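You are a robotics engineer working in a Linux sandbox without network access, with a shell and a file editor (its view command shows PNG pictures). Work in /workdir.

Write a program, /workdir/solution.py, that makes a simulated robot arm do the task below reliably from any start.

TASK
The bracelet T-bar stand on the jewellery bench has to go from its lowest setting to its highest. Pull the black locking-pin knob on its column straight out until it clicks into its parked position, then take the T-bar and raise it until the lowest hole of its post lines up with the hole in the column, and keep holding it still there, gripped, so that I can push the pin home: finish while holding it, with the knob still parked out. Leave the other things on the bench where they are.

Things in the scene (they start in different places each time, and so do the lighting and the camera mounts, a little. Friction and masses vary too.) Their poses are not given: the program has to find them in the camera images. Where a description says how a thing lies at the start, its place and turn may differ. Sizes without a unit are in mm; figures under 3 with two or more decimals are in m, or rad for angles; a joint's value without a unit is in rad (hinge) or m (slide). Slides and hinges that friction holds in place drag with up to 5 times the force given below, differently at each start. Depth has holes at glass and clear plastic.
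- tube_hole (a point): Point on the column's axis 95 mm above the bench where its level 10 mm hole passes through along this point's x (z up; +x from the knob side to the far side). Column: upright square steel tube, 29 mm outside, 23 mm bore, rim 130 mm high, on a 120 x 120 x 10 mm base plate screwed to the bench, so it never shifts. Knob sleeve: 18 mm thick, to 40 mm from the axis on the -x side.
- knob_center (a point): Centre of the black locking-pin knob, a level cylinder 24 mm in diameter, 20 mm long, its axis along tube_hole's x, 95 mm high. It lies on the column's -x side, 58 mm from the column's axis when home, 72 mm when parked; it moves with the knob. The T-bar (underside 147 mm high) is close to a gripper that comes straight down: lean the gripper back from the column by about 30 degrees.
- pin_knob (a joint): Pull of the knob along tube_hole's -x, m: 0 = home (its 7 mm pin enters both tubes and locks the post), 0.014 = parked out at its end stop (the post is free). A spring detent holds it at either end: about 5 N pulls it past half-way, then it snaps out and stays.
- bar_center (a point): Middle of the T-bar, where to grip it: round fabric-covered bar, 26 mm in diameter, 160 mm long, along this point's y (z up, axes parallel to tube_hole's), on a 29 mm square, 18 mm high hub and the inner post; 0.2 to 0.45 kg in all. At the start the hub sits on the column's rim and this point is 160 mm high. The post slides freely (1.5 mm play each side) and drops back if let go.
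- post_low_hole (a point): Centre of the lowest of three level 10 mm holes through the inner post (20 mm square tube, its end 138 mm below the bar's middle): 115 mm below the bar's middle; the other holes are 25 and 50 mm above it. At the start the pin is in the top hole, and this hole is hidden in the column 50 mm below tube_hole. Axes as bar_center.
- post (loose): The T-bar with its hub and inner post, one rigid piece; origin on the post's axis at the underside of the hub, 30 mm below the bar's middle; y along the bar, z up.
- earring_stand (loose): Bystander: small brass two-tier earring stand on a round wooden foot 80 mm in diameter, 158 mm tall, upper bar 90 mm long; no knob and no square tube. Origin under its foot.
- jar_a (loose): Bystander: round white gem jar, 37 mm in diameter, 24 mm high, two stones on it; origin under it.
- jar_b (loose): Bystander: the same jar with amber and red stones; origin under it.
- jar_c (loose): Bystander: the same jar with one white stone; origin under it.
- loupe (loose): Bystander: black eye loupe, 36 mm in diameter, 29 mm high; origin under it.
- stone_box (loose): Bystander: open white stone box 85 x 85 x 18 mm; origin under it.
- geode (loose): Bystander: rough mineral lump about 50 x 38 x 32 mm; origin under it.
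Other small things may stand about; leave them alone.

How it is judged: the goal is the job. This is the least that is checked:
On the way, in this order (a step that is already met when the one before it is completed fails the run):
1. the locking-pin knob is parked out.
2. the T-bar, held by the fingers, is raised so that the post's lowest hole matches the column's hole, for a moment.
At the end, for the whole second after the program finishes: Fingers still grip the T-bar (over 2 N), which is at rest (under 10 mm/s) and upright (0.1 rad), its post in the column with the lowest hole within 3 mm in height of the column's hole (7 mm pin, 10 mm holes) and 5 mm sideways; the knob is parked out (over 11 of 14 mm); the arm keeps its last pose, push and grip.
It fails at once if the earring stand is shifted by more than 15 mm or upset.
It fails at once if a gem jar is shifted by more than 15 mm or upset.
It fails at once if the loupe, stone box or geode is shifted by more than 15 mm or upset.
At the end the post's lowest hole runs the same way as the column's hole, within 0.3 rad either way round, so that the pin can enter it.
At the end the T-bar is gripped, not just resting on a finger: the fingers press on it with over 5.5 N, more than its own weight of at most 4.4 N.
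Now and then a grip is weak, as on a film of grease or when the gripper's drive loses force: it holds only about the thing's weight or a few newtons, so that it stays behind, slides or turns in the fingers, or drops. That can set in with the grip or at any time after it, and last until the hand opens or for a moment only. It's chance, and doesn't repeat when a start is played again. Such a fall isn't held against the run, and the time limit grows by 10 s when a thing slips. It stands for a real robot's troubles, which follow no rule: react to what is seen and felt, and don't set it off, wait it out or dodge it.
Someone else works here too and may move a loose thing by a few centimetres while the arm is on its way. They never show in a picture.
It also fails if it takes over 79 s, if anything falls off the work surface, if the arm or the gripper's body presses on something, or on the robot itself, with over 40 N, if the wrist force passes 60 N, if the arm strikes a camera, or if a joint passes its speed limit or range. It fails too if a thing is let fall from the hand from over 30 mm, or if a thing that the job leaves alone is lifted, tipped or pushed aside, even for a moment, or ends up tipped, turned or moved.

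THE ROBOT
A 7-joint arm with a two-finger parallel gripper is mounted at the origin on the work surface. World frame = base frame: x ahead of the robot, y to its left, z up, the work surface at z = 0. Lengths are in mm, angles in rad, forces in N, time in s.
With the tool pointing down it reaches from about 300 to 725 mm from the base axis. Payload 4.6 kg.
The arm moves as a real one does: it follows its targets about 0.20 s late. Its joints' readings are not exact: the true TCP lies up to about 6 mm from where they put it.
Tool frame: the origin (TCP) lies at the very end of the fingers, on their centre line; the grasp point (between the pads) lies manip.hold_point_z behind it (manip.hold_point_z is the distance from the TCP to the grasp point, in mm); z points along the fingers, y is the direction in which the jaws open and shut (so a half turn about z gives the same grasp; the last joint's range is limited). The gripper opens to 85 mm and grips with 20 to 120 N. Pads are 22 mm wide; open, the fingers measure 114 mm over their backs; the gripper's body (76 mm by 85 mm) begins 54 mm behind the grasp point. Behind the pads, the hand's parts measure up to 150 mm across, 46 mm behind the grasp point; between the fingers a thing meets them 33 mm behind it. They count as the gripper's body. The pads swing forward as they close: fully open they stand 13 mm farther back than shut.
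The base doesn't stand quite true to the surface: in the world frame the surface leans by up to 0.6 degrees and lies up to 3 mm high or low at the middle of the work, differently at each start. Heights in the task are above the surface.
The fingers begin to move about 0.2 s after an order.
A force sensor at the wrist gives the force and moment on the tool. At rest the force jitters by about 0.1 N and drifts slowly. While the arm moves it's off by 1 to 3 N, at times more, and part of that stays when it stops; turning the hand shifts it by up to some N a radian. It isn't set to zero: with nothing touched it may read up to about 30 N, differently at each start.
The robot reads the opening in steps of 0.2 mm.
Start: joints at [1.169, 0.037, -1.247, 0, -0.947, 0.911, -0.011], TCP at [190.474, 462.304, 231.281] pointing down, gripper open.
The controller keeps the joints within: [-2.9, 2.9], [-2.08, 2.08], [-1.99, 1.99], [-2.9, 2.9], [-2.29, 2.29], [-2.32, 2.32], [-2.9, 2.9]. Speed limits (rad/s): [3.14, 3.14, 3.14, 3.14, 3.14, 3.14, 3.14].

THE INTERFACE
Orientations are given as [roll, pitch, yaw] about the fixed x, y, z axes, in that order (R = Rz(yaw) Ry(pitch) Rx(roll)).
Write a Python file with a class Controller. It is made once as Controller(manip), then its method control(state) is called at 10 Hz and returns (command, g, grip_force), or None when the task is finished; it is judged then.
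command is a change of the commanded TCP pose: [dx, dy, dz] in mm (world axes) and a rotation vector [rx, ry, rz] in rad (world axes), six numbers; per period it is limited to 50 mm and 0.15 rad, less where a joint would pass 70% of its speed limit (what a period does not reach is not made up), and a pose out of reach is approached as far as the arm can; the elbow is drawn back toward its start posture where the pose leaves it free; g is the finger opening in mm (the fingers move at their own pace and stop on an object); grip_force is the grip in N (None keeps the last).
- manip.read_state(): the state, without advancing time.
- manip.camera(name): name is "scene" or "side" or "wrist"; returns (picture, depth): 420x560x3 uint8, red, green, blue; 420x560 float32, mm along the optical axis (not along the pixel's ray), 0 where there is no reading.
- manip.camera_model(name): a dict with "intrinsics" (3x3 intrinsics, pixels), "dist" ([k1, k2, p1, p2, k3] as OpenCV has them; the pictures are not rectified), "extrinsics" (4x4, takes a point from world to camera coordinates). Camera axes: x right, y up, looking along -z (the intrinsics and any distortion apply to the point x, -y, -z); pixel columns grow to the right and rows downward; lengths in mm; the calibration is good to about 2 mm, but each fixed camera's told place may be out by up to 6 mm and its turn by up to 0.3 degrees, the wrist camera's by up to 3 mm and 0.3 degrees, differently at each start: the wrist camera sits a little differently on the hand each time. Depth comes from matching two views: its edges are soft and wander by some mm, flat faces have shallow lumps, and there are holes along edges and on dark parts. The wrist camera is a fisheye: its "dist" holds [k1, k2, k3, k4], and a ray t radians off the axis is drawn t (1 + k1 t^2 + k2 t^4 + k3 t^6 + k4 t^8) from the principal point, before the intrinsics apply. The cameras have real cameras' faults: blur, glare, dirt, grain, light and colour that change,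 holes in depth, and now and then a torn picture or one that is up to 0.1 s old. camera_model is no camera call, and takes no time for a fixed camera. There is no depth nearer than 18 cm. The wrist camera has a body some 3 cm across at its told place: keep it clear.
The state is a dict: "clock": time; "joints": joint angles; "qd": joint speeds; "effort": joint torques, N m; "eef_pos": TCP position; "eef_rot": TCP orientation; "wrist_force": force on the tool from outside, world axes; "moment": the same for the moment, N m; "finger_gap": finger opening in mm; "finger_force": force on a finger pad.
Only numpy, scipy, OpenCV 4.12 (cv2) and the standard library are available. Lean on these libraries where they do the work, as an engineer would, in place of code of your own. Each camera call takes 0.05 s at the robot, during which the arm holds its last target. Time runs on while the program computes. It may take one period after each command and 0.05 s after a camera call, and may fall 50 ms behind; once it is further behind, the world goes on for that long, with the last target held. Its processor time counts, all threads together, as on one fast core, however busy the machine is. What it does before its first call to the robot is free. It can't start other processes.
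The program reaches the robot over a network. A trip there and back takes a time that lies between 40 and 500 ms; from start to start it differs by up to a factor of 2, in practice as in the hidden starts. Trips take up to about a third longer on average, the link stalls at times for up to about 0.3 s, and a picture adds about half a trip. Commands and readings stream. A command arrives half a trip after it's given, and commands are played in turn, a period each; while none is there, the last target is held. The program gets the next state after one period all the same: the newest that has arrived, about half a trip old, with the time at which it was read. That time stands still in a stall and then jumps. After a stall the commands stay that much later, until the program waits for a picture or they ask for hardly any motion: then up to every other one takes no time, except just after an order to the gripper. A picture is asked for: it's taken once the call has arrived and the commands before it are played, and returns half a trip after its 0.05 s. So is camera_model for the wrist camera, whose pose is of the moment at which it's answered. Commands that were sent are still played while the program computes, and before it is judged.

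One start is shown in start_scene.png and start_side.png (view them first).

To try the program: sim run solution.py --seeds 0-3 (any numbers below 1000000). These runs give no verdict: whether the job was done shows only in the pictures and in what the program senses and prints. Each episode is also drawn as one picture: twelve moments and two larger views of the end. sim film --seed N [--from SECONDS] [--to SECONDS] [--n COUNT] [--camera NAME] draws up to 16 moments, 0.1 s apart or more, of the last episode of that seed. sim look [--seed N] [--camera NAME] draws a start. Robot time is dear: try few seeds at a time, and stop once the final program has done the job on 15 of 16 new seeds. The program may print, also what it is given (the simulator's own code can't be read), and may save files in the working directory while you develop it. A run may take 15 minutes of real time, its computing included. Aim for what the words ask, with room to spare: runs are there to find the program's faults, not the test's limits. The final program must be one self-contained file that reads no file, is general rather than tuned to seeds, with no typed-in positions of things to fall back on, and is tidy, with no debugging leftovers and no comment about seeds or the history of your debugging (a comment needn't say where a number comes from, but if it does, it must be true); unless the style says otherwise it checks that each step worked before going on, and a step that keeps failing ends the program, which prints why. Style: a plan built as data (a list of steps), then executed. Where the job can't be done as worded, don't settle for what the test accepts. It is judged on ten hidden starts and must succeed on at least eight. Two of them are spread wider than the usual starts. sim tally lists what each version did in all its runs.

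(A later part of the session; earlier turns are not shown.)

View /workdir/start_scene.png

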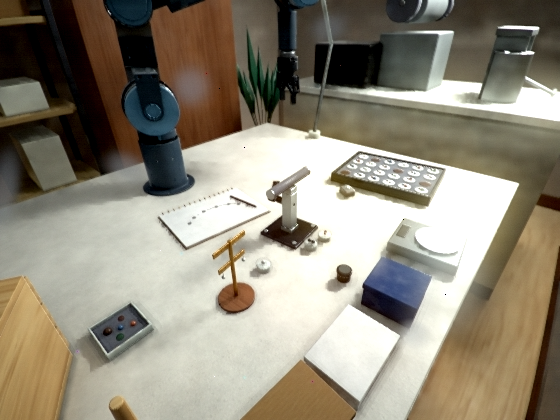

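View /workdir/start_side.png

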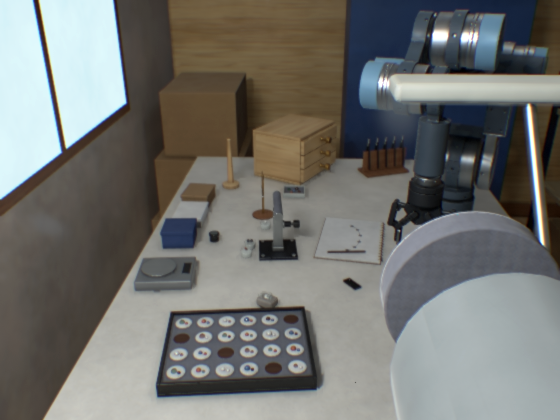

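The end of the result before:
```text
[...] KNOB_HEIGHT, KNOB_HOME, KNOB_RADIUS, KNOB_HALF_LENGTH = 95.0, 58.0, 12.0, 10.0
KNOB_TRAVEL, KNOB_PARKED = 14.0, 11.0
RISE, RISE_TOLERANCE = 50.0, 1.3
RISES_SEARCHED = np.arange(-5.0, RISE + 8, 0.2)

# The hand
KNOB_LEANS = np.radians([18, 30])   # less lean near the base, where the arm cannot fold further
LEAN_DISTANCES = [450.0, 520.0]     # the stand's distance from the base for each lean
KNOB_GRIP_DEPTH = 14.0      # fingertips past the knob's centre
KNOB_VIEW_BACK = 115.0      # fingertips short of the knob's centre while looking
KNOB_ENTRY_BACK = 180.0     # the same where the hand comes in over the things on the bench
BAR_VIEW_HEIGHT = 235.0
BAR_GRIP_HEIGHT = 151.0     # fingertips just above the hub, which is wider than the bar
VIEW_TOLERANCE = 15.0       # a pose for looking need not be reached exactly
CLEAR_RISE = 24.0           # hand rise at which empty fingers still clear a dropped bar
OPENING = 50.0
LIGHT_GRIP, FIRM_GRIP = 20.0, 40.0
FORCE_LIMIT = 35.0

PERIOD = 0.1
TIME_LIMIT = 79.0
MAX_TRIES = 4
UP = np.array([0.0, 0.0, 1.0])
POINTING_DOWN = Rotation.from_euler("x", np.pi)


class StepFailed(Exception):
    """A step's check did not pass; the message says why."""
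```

```bash
cd /workdir; sim run solution.py --seeds 100-107
```

```text
seed 100: ran (30.6 s, 0.22 s of it while the program computed)
  peaks (forces smoothed over 0.04 s; joint_speed as a share of its limit): {'wrist_N': 9.6, 'joint_speed': 0.51}
  printed:
    Holding the T-bar 50.6 mm above its lowest setting, with the knob parked.
seed 101: ran (33.61 s, 0.23 s of it while the program computed)
  peaks (forces smoothed over 0.04 s; joint_speed as a share of its limit): {'wrist_N': 12.12, 'joint_speed': 0.42}
  printed:
    Holding the T-bar 50.2 mm above its lowest setting, with the knob parked.
seed 102: ran (30.51 s, 0.22 s of it while the program computed)
  peaks (forces smoothed over 0.04 s; joint_speed as a share of its limit): {'wrist_N': 13.03, 'joint_speed': 0.47}
  printed:
    Holding the T-bar 49.8 mm above its lowest setting, with the knob parked.
seed 103: ran (32.63 s, 0.23 s of it while the program computed)
  peaks (forces smoothed over 0.04 s; joint_speed as a share of its limit): {'wrist_N': 17.7, 'joint_speed': 0.5}
  printed:
    Holding the T-bar 49.8 mm above its lowest setting, with the knob parked.
seed 104: ran (30.48 s, 0.22 s of it while the program computed)
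  peaks (forces smoothed over 0.04 s; joint_speed as a share of its limit): {'wrist_N': 8.1, 'joint_speed': 0.52}
  printed:
    Holding the T-bar 50.4 mm above its lowest setting, with the knob parked.
seed 105: ran (34.09 s, 0.22 s of it while the program computed)
  peaks (forces smoothed over 0.04 s; joint_speed as a share of its limit): {'wrist_N': 30.75, 'joint_speed': 0.49}
  printed:
    Holding the T-bar 49.4 mm above its lowest setting, with the knob parked.
seed 106: ran (30.58 s, 0.21 s of it while the program computed)
  peaks (forces smoothed over 0.04 s; joint_speed as a share of its limit): {'wrist_N': 11.18, 'joint_speed': 0.42}
  printed:
    Holding the T-bar 50.0 mm above its lowest setting, with the knob parked.
seed 107: ran (29.63 s, 0.22 s of it while the program computed)
  peaks (forces smoothed over 0.04 s; joint_speed as a share of its limit): {'wrist_N': 9.84, 'joint_speed': 0.41}
  printed:
    Holding the T-bar 50.0 mm above its lowest setting, with the knob parked.
seed 100 drawn, picture: /workdir/pics/film_31_100.png
seed 101 drawn, picture: /workdir/pics/film_31_101.png
seed 102 drawn, picture: /workdir/pics/film_31_102.png
seed 103 drawn, picture: /workdir/pics/film_31_103.png
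seed 104 drawn, picture: /workdir/pics/film_31_104.png
seed 105 drawn, picture: /workdir/pics/film_31_105.png
seed 106 drawn, picture: /workdir/pics/film_31_106.png
seed 107 drawn, picture: /workdir/pics/film_31_107.png
8 run
```

```bash
cd /workdir; cat > frc_.py <<'E'

_c=Controller.control
def control(s,st):
    r=_c(s,st); a=s.arm
    if np.linalg.norm(a.force())>12: print(f"   {st['clock']:.1f} gap {st['finger_gap']:.1f} ff {st['finger_force']:.0f}",a.rotation.inv().apply(a.force()),a.rotation.inv().apply(a.measured_pose()[0]-a.position))
    return r
Controller.control=control
E
cat solution.py dev_.py frc_.py > dev.py; sim run dev.py --seeds 105
```

```text
seed 105: ran (34.53 s, 0.29 s of it while the program computed)
  peaks (forces smoothed over 0.04 s; joint_speed as a share of its limit): {'wrist_N': 27.83, 'joint_speed': 0.49}
  printed:
    find_stand t=0.1 gap 85.4 ff 0.0 F [-0.21 -0.05  0.11] q [ 1.17  0.04 -1.25  0.   -0.95  0.91 -0.01] 
    travel_to_stand t=2.3 gap 50.0 ff 0.0 F [ 1.2   1.35 -0.31] q [ 0.82 -0.76 -1.85 -0.26 -1.21  0.49  0.47] 
      knob 1.25 tall things near [  60.7  -295.05   94.29]
    locate_knob t=4.0 gap 50.0 ff 0.0 F [0. 0. 0.] q [ 0.68 -0.79 -1.98 -0.31 -1.44  0.09  0.6 ] (array([508.62, 128.09,   0.04]), np.float64(0.01), 0.0)
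       8.8 gap 26.1 ff 6 [ -5.55 -12.43  -7.53] [ 0.31 -1.6  -0.25]
       8.9 gap 24.1 ff 9 [ -7.62 -18.43 -10.67] [ 0.33 -2.42 -0.32]
       9.0 gap 23.3 ff 22 [-10.04 -21.41 -14.09] [ 0.33 -2.63 -0.36]
       9.1 gap 23.3 ff 22 [-10.01 -21.15 -14.06] [ 0.36 -2.63 -0.37]
       9.2 gap 23.3 ff 22 [-10.02 -21.29 -14.17] [ 0.35 -2.64 -0.36]
       9.3 gap 23.3 ff 22 [ -9.98 -21.2  -14.02] [ 0.36 -2.24 -0.37]
       9.4 gap 23.3 ff 22 [ -9.86 -21.29 -14.06] [ 0.34 -1.51 -0.36]
       9.5 gap 23.3 ff 22 [-10.   -21.35 -14.09] [ 0.35 -1.13 -0.36]
       9.6 gap 23.3 ff 22 [ -9.89 -21.37 -14.22] [ 0.34 -1.12 -0.35]
       9.7 gap 23.3 ff 22 [ -9.71 -20.55 -13.77] [ 0.37 -1.14 -0.37]
       9.8 gap 23.3 ff 22 [ -7.76 -15.14 -12.47] [ 0.34 -1.25 -0.38]
       9.9 gap 23.3 ff 22 [ -8.6  -12.16 -14.91] [ 0.31 -1.31 -0.34]
       10.0 gap 23.3 ff 22 [ -8.25 -10.44 -14.73] [ 0.35 -1.35 -0.35]
       10.1 gap 23.3 ff 22 [ -8.01  -9.55 -15.04] [ 0.33 -1.37 -0.34]
       10.2 gap 23.3 ff 22 [ -7.96  -8.93 -14.69] [ 0.33 -1.37 -0.35]
       10.3 gap 23.3 ff 22 [ -7.92  -8.83 -15.04] [ 0.3  -1.17 -0.34]
       10.4 gap 23.3 ff 22 [ -7.93  -8.84 -15.14] [ 0.33 -0.82 -0.35]
       10.5 gap 23.3 ff 22 [ -8.    -8.54 -14.77] [ 0.3  -0.62 -0.33]
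       10.6 gap 23.3 ff 22 [ -7.79  -8.94 -14.93] [ 0.31 -0.62 -0.34]
       10.7 gap 23.3 ff 22 [ -7.77  -8.39 -14.9 ] [ 0.32 -0.63 -0.34]
       10.8 gap 23.3 ff 22 [ -7.58  -7.79 -15.  ] [ 0.32 -0.64 -0.35]
       10.9 gap 23.3 ff 22 [ -6.95  -6.84 -14.56] [ 0.32 -0.66 -0.35]
       11.0 gap 23.3 ff 22 [ -6.87  -5.92 -14.76] [ 0.3  -0.69 -0.33]
       11.1 gap 23.3 ff 22 [ -6.54  -5.2  -14.63] [ 0.31 -0.7  -0.35]
       11.1 gap 23.3 ff 22 [ -6.56  -5.11 -14.64] [ 0.3  -0.69 -0.34]
       11.1 gap 23.3 ff 22 [ -6.56  -5.11 -14.64] [ 0.3  -0.69 -0.34]
       11.1 gap 23.3 ff 22 [ -6.56  -5.11 -14.64] [ 0.3  -0.69 -0.34]
    grip_knob t=11.5 gap 23.3 ff 21.7 F [ -6.51  -4.96 -14.92] q [ 0.55 -0.35 -1.98 -0.3  -1.51 -0.44  0.63] 
       11.5 gap 23.3 ff 22 [ -6.51  -4.96 -14.92] [ 0.46 -0.68 -0.23]
       11.6 gap 23.3 ff 22 [ -6.54  -4.87 -14.47] [ 0.92 -0.69  0.02]
       11.7 gap 23.3 ff 22 [ -6.58  -4.93 -14.68] [ 1.61 -0.69  0.42]
       11.8 gap 23.3 ff 22 [ -6.46  -4.82 -14.63] [ 2.5  -0.7   0.93]
       11.9 gap 23.3 ff 22 [ -6.63  -4.88 -14.64] [ 3.55 -0.69  1.55]
       12.0 gap 23.3 ff 22 [ -6.37  -4.2  -14.37] [ 4.7  -0.7   2.22]
       12.1 gap 23.3 ff 22 [ -6.27  -3.76 -13.34] [ 5.96 -0.72  2.9 ]
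    pull_knob t=14.6 gap 50.0 ff 0.0 F [-0.14 -0.03  0.42] q [ 0.59 -0.35 -1.98 -0.32 -1.61 -0.53  0.66] 
      knob 14.5 tall things near [  57.38 -296.05  110.48]
    check_knob t=18.3 gap 50.0 ff 0.0 F [-0.22  0.17  0.54] q [ 0.7  -0.55 -1.83 -0.32 -1.8  -0.35  0.66] 
    locate_bar t=21.4 gap 50.0 ff 0.0 F [0. 0. 0.] q [ 0.24  0.19 -1.04  0.   -1.13  0.78 -1.35] (array([510.78, 133.76,  -0.22]), np.float64(0.01), np.float64(-2.9))
    grip_bar t=27.3 gap 24.4 ff 40.4 F [-0.12 -1.67 -6.3 ] q [ 0.25  0.13 -1.32  0.   -0.92  0.77 -1.33] 
    raise_bar t=31.4 gap 24.4 ff 39.5 F [ 0.1  -0.12  3.58] q [ 0.25  0.11 -1.24  0.   -0.91  0.88 -1.33] 
      rise 49.60000000000005 51.00000000000005 0.600000000000005
      rise 49.40000000000005 51.00000000000005 0.600000000000005
    Holding the T-bar 49.4 mm above its lowest setting, with the knob parked.
    check_hold t=32.9 gap 24.4 ff 39.5 F [ 0.16 -0.09  3.35] q [ 0.25  0.11 -1.24  0.   -0.91  0.88 -1.33] 
seed 105 drawn, picture: /workdir/pics/film_32_105.png
1 run
```

```bash
cd /workdir; sim run solution.py --seeds 108-115
```

```text
seed 108: ran (30.47 s, 0.18 s of it while the program computed)
  peaks (forces smoothed over 0.04 s; joint_speed as a share of its limit): {'wrist_N': 8.35, 'joint_speed': 0.51}
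  printed:
    Holding the T-bar 50.4 mm above its lowest setting, with the knob parked.
seed 109: ran (33.32 s, 0.23 s of it while the program computed)
  peaks (forces smoothed over 0.04 s; joint_speed as a share of its limit): {'wrist_N': 26.75, 'joint_speed': 0.48}
  printed:
    Holding the T-bar 50.0 mm above its lowest setting, with the knob parked.
seed 110: ran (29.44 s, 0.22 s of it while the program computed)
  peaks (forces smoothed over 0.04 s; joint_speed as a share of its limit): {'wrist_N': 12.33, 'joint_speed': 0.42}
  printed:
    Holding the T-bar 50.2 mm above its lowest setting, with the knob parked.
seed 111: ran (33.87 s, 0.23 s of it while the program computed)
  peaks (forces smoothed over 0.04 s; joint_speed as a share of its limit): {'wrist_N': 9.34, 'joint_speed': 0.41}
  printed:
    Holding the T-bar 50.2 mm above its lowest setting, with the knob parked.
seed 112: ran (32.09 s, 0.13 s of it while the program computed)
  peaks (forces smoothed over 0.04 s; joint_speed as a share of its limit): {'wrist_N': 12.92, 'joint_speed': 0.51}
  printed:
    Holding the T-bar 50.2 mm above its lowest setting, with the knob parked.
seed 113: ran (31.56 s, 0.19 s of it while the program computed)
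  peaks (forces smoothed over 0.04 s; joint_speed as a share of its limit): {'wrist_N': 12.86, 'joint_speed': 0.37}
  printed:
    Holding the T-bar 49.8 mm above its lowest setting, with the knob parked.
seed 114: ran (32.18 s, 0.23 s of it while the program computed)
  peaks (forces smoothed over 0.04 s; joint_speed as a share of its limit): {'wrist_N': 7.98, 'joint_speed': 0.56}
  printed:
    Holding the T-bar 50.0 mm above its lowest setting, with the knob parked.
seed 115: ran (47.91 s, 0.2 s of it while the program computed)
  peaks (forces smoothed over 0.04 s; joint_speed as a share of its limit): {'wrist_N': 17.7, 'joint_speed': 0.56}
  printed:
    25.1 s: grip_bar failed: no sound grip (gap 25.4 mm, force 11.4 N)
    33.8 s: grip_bar failed: no sound grip (gap 25.4 mm, force 13.1 N)
    Holding the T-bar 50.2 mm above its lowest setting, with the knob parked.
seed 108 drawn, picture: /workdir/pics/film_40_108.png
seed 109 drawn, picture: /workdir/pics/film_40_109.png
seed 110 drawn, picture: /workdir/pics/film_40_110.png
seed 111 drawn, picture: /workdir/pics/film_40_111.png
seed 112 drawn, picture: /workdir/pics/film_40_112.png
seed 113 drawn, picture: /workdir/pics/film_40_113.png
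seed 114 drawn, picture: /workdir/pics/film_40_114.png
seed 115 drawn, picture: /workdir/pics/film_40_115.png
8 run
```

```bash
cd /workdir; python3 - <<'E'
import cv2,numpy as np,glob
t=[]
for n in range(100,116):
    im=cv2.imread(sorted(glob.glob(f'pics/film_*_{n}.png'))[0])
    a=np.hstack([cv2.resize(im[820:990,235:365],(208,272)),cv2.resize(im[810:1030,790:1010],(272,272))])
    cv2.putText(a,str(n),(4,18),0,.6,(0,0,255),2); t.append(a)
cv2.imwrite('v.png',np.vstack([np.hstack(t[i:i+4]) for i in range(0,16,4)]))
E
cat > frc_.py <<'E'

_c=Controller.control
def control(s,st):
    r=_c(s,st); a=s.arm
    if st['clock']>20 and st['finger_gap']<27 and st['finger_force']<38: print(f"   {st['clock']:.1f} cmd {a.opening} {a.grip_force} gap {st['finger_gap']:.1f} ff {st['finger_force']:.1f}",a.rotation.inv().apply(a.force()))
    return r
Controller.control=control
E
cat solution.py dev_.py frc_.py > dev.py; sim run dev.py --seeds 115
```

View /workdir/v.png

```text
seed 115: ran (32.31 s, 0.34 s of it while the program computed)
  peaks (forces smoothed over 0.04 s; joint_speed as a share of its limit): {'wrist_N': 8.67, 'joint_speed': 0.56}
  printed:
    find_stand t=0.1 gap 85.4 ff 0.0 F [-0.05 -0.02 -0.15] q [ 1.17  0.04 -1.25  0.   -0.95  0.91 -0.01] 
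    travel_to_stand t=3.8 gap 50.0 ff 0.0 F [-1.58  0.28  0.02] q [-1.09 -0.5  -1.76  0.49 -1.12  0.66 -1.31] 
      knob 0.5 tall things near [ -98.42 -250.24  115.78]
    locate_knob t=5.7 gap 50.0 ff 0.0 F [0. 0. 0.] q [-1.16 -0.45 -1.86  0.52 -1.09  0.57 -1.39] (array([ 488.82, -201.89,   -5.65]), np.float64(0.3), 0.0)
    grip_knob t=10.9 gap 23.3 ff 23.0 F [-2.4   1.27 -5.73] q [-0.97 -0.27 -1.97  0.52 -1.06  0.25 -1.37] 
    pull_knob t=13.7 gap 49.6 ff 0.0 F [-0.07 -0.31 -0.18] q [-1.02 -0.28 -1.97  0.52 -1.11  0.23 -1.41] 
      knob 14.0 tall things near [ -95.04 -251.74   84.28]
    check_knob t=17.2 gap 50.0 ff 0.0 F [-0.04  0.08  0.99] q [-1.17 -0.41 -1.81  0.52 -1.24  0.44 -1.39] 
    locate_bar t=20.5 gap 50.0 ff 0.0 F [0. 0. 0.] q [-0.4   0.14 -1.14 -0.   -0.95  0.91  0.87] (array([ 486.52, -207.35,   -7.11]), np.float64(0.29), np.float64(0.0))
       24.6 cmd 16.0 20.0 gap 26.1 ff 0.3 [ 0.06 -0.51  0.15]
       24.8 cmd 16.0 20.0 gap 25.3 ff 20.1 [-0.58 -0.42 -1.89]
       24.9 cmd 16.0 20.0 gap 25.3 ff 20.1 [-0.19 -0.09 -2.19]
       24.9 cmd 16.0 20.0 gap 25.3 ff 20.1 [-0.2  -0.2  -2.92]
       25.1 cmd 16.0 40.0 gap 25.3 ff 20.2 [-0.38 -0.18 -3.23]
       25.1 cmd 16.0 40.0 gap 25.3 ff 20.2 [-0.42 -0.15 -3.6 ]
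       25.2 cmd 16.0 40.0 gap 25.3 ff 20.2 [-0.58 -0.08 -4.09]
       25.3 cmd 16.0 40.0 gap 25.3 ff 20.3 [-0.47 -0.24 -4.3 ]
    grip_bar t=25.8 gap 24.6 ff 40.1 F [-0.9  0.2 -5.9] q [-0.41  0.13 -1.34 -0.   -0.89  0.79  0.86] 
    raise_bar t=29.2 gap 24.6 ff 39.4 F [-0.04 -0.17  4.02] q [-0.41  0.12 -1.24 -0.   -0.9   0.88  0.86] 
      rise 50.200000000000045 48.80000000000005 -0.3999999999999959
      rise 50.200000000000045 49.40000000000005 -0.3999999999999959
    Holding the T-bar 50.2 mm above its lowest setting, with the knob parked.
    check_hold t=30.7 gap 24.6 ff 39.4 F [ 0.11 -0.09  4.13] q [-0.41  0.12 -1.24 -0.   -0.9   0.88  0.86] 
seed 115 drawn, picture: /workdir/pics/film_41_115.png
1 run
```

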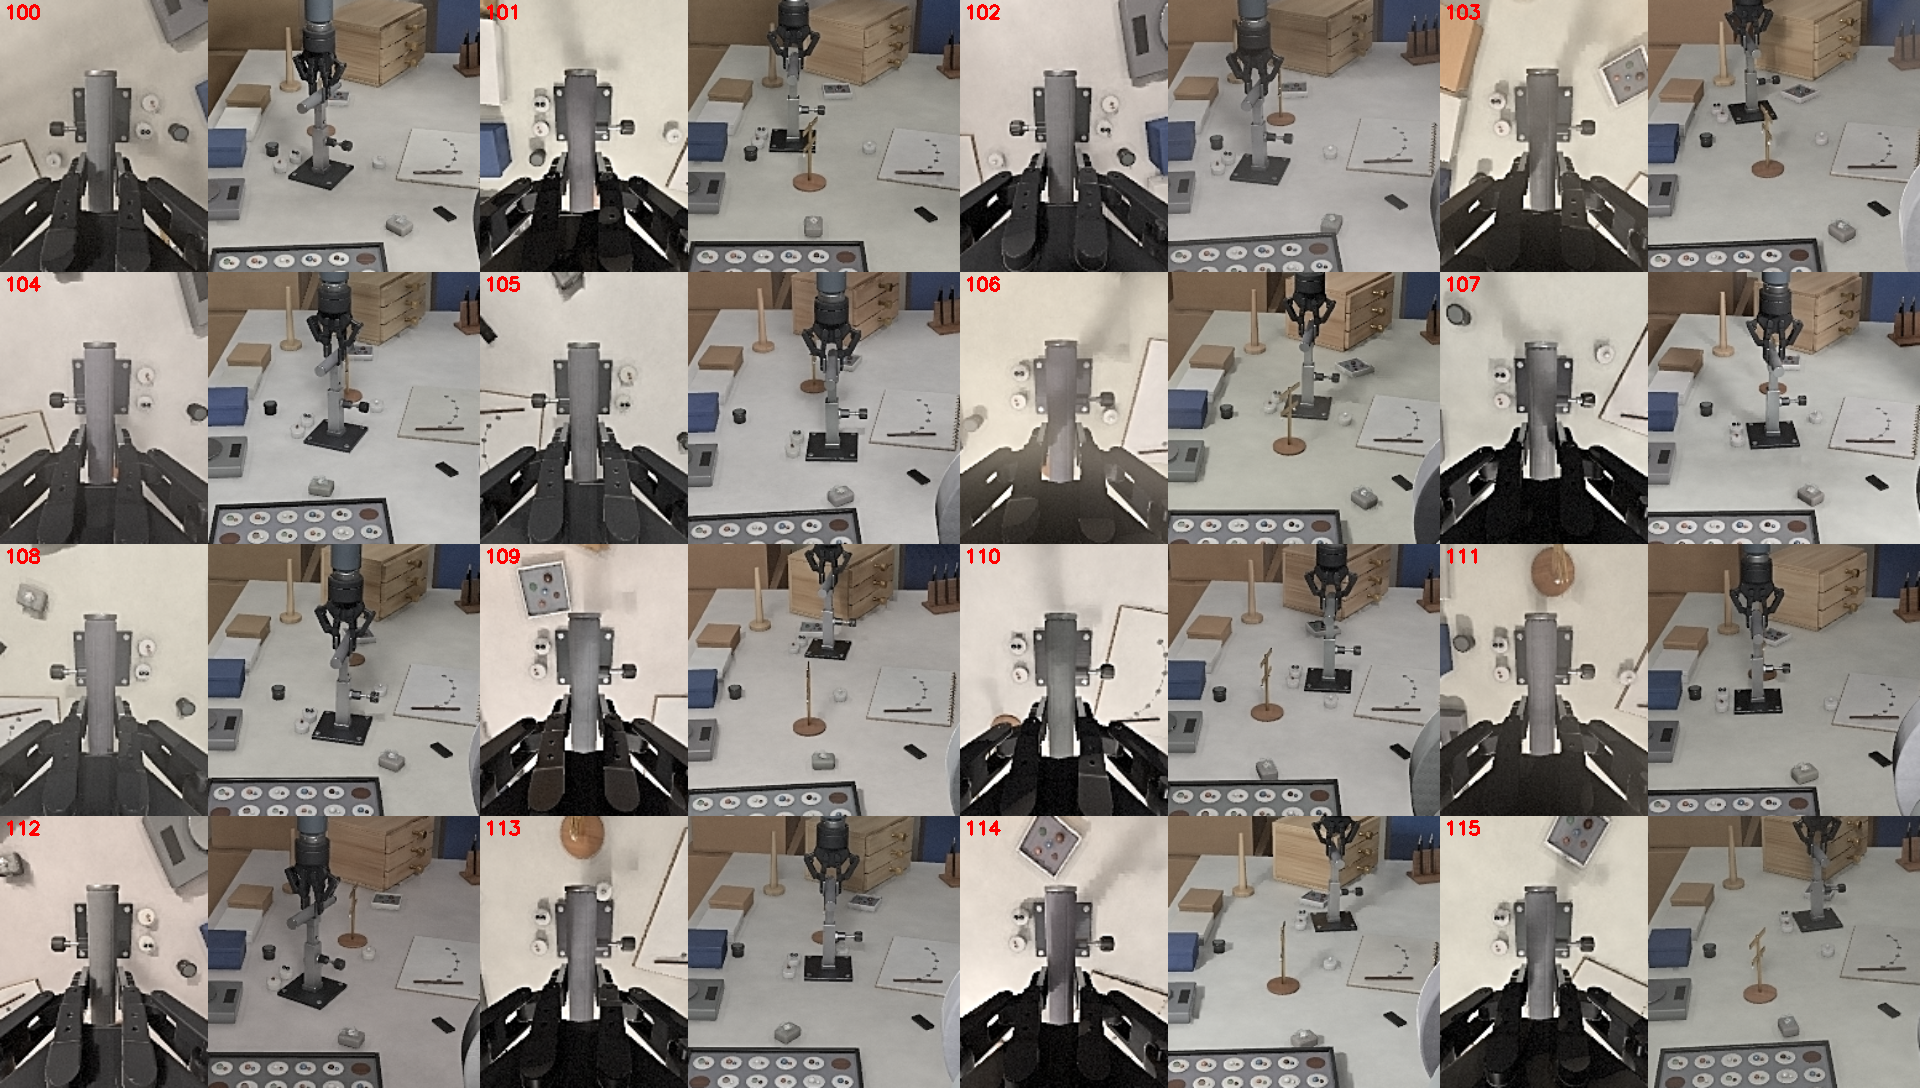

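```bash
cd /workdir; mkdir -p scratch; mv $(ls *.py | grep -v '^solution.py$') data v.png scratch/; rm -rf __pycache__; ls; sim tally; grep -n -i -E "seed|debug|open\(|pickle" solution.py
```

```text
pics
scratch
solution.py
start_scene.png
start_side.png
version 1, probe.py: 6 runs, on seeds 0-5; peak wrist force 0 N, highest fall 0 mm, largest shift of a thing to be left alone 0 mm
version 2, e1.py: 3 runs, on seeds 0-2; peak wrist force 1 N, highest fall 0 mm, largest shift of a thing to be left alone 0 mm
version 3, e2.py: 1 runs, on seeds 1; peak wrist force 13 N, highest fall 0 mm, largest shift of a thing to be left alone 0 mm
version 4, e3.py: 5 runs, on seeds 2-6; peak wrist force 61 N, highest fall 0 mm, largest shift of a thing to be left alone 0 mm
version 5, dev.py: 4 runs, on seeds 7-10; peak wrist force 18 N, highest fall 0 mm, largest shift of a thing to be left alone 0 mm
version 6, reach.py: 1 runs, on seeds 8; peak wrist force 1 N, highest fall 0 mm, largest shift of a thing to be left alone 0 mm
version 7, inj.py: 1 runs, on seeds 11; peak wrist force 12 N, highest fall 9 mm, largest shift of a thing to be left alone 0 mm
version 8, lean.py: 1 runs, on seeds 12; peak wrist force 14 N, highest fall 0 mm, largest shift of a thing to be left alone 0 mm
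version 9, reach.py: 1 runs, on seeds 8; peak wrist force 1 N, highest fall 0 mm, largest shift of a thing to be left alone 0 mm
version 10, solution.py as it stands: 16 runs, on seeds 100-115; peak wrist force 31 N, highest fall 0 mm, largest shift of a thing to be left alone 0 mm
version 11, dev.py: 1 runs, on seeds 105; peak wrist force 28 N, highest fall 0 mm, largest shift of a thing to be left alone 0 mm
version 12, dev.py: 1 runs, on seeds 115; peak wrist force 9 N, highest fall 0 mm, largest shift of a thing to be left alone 0 mm
```

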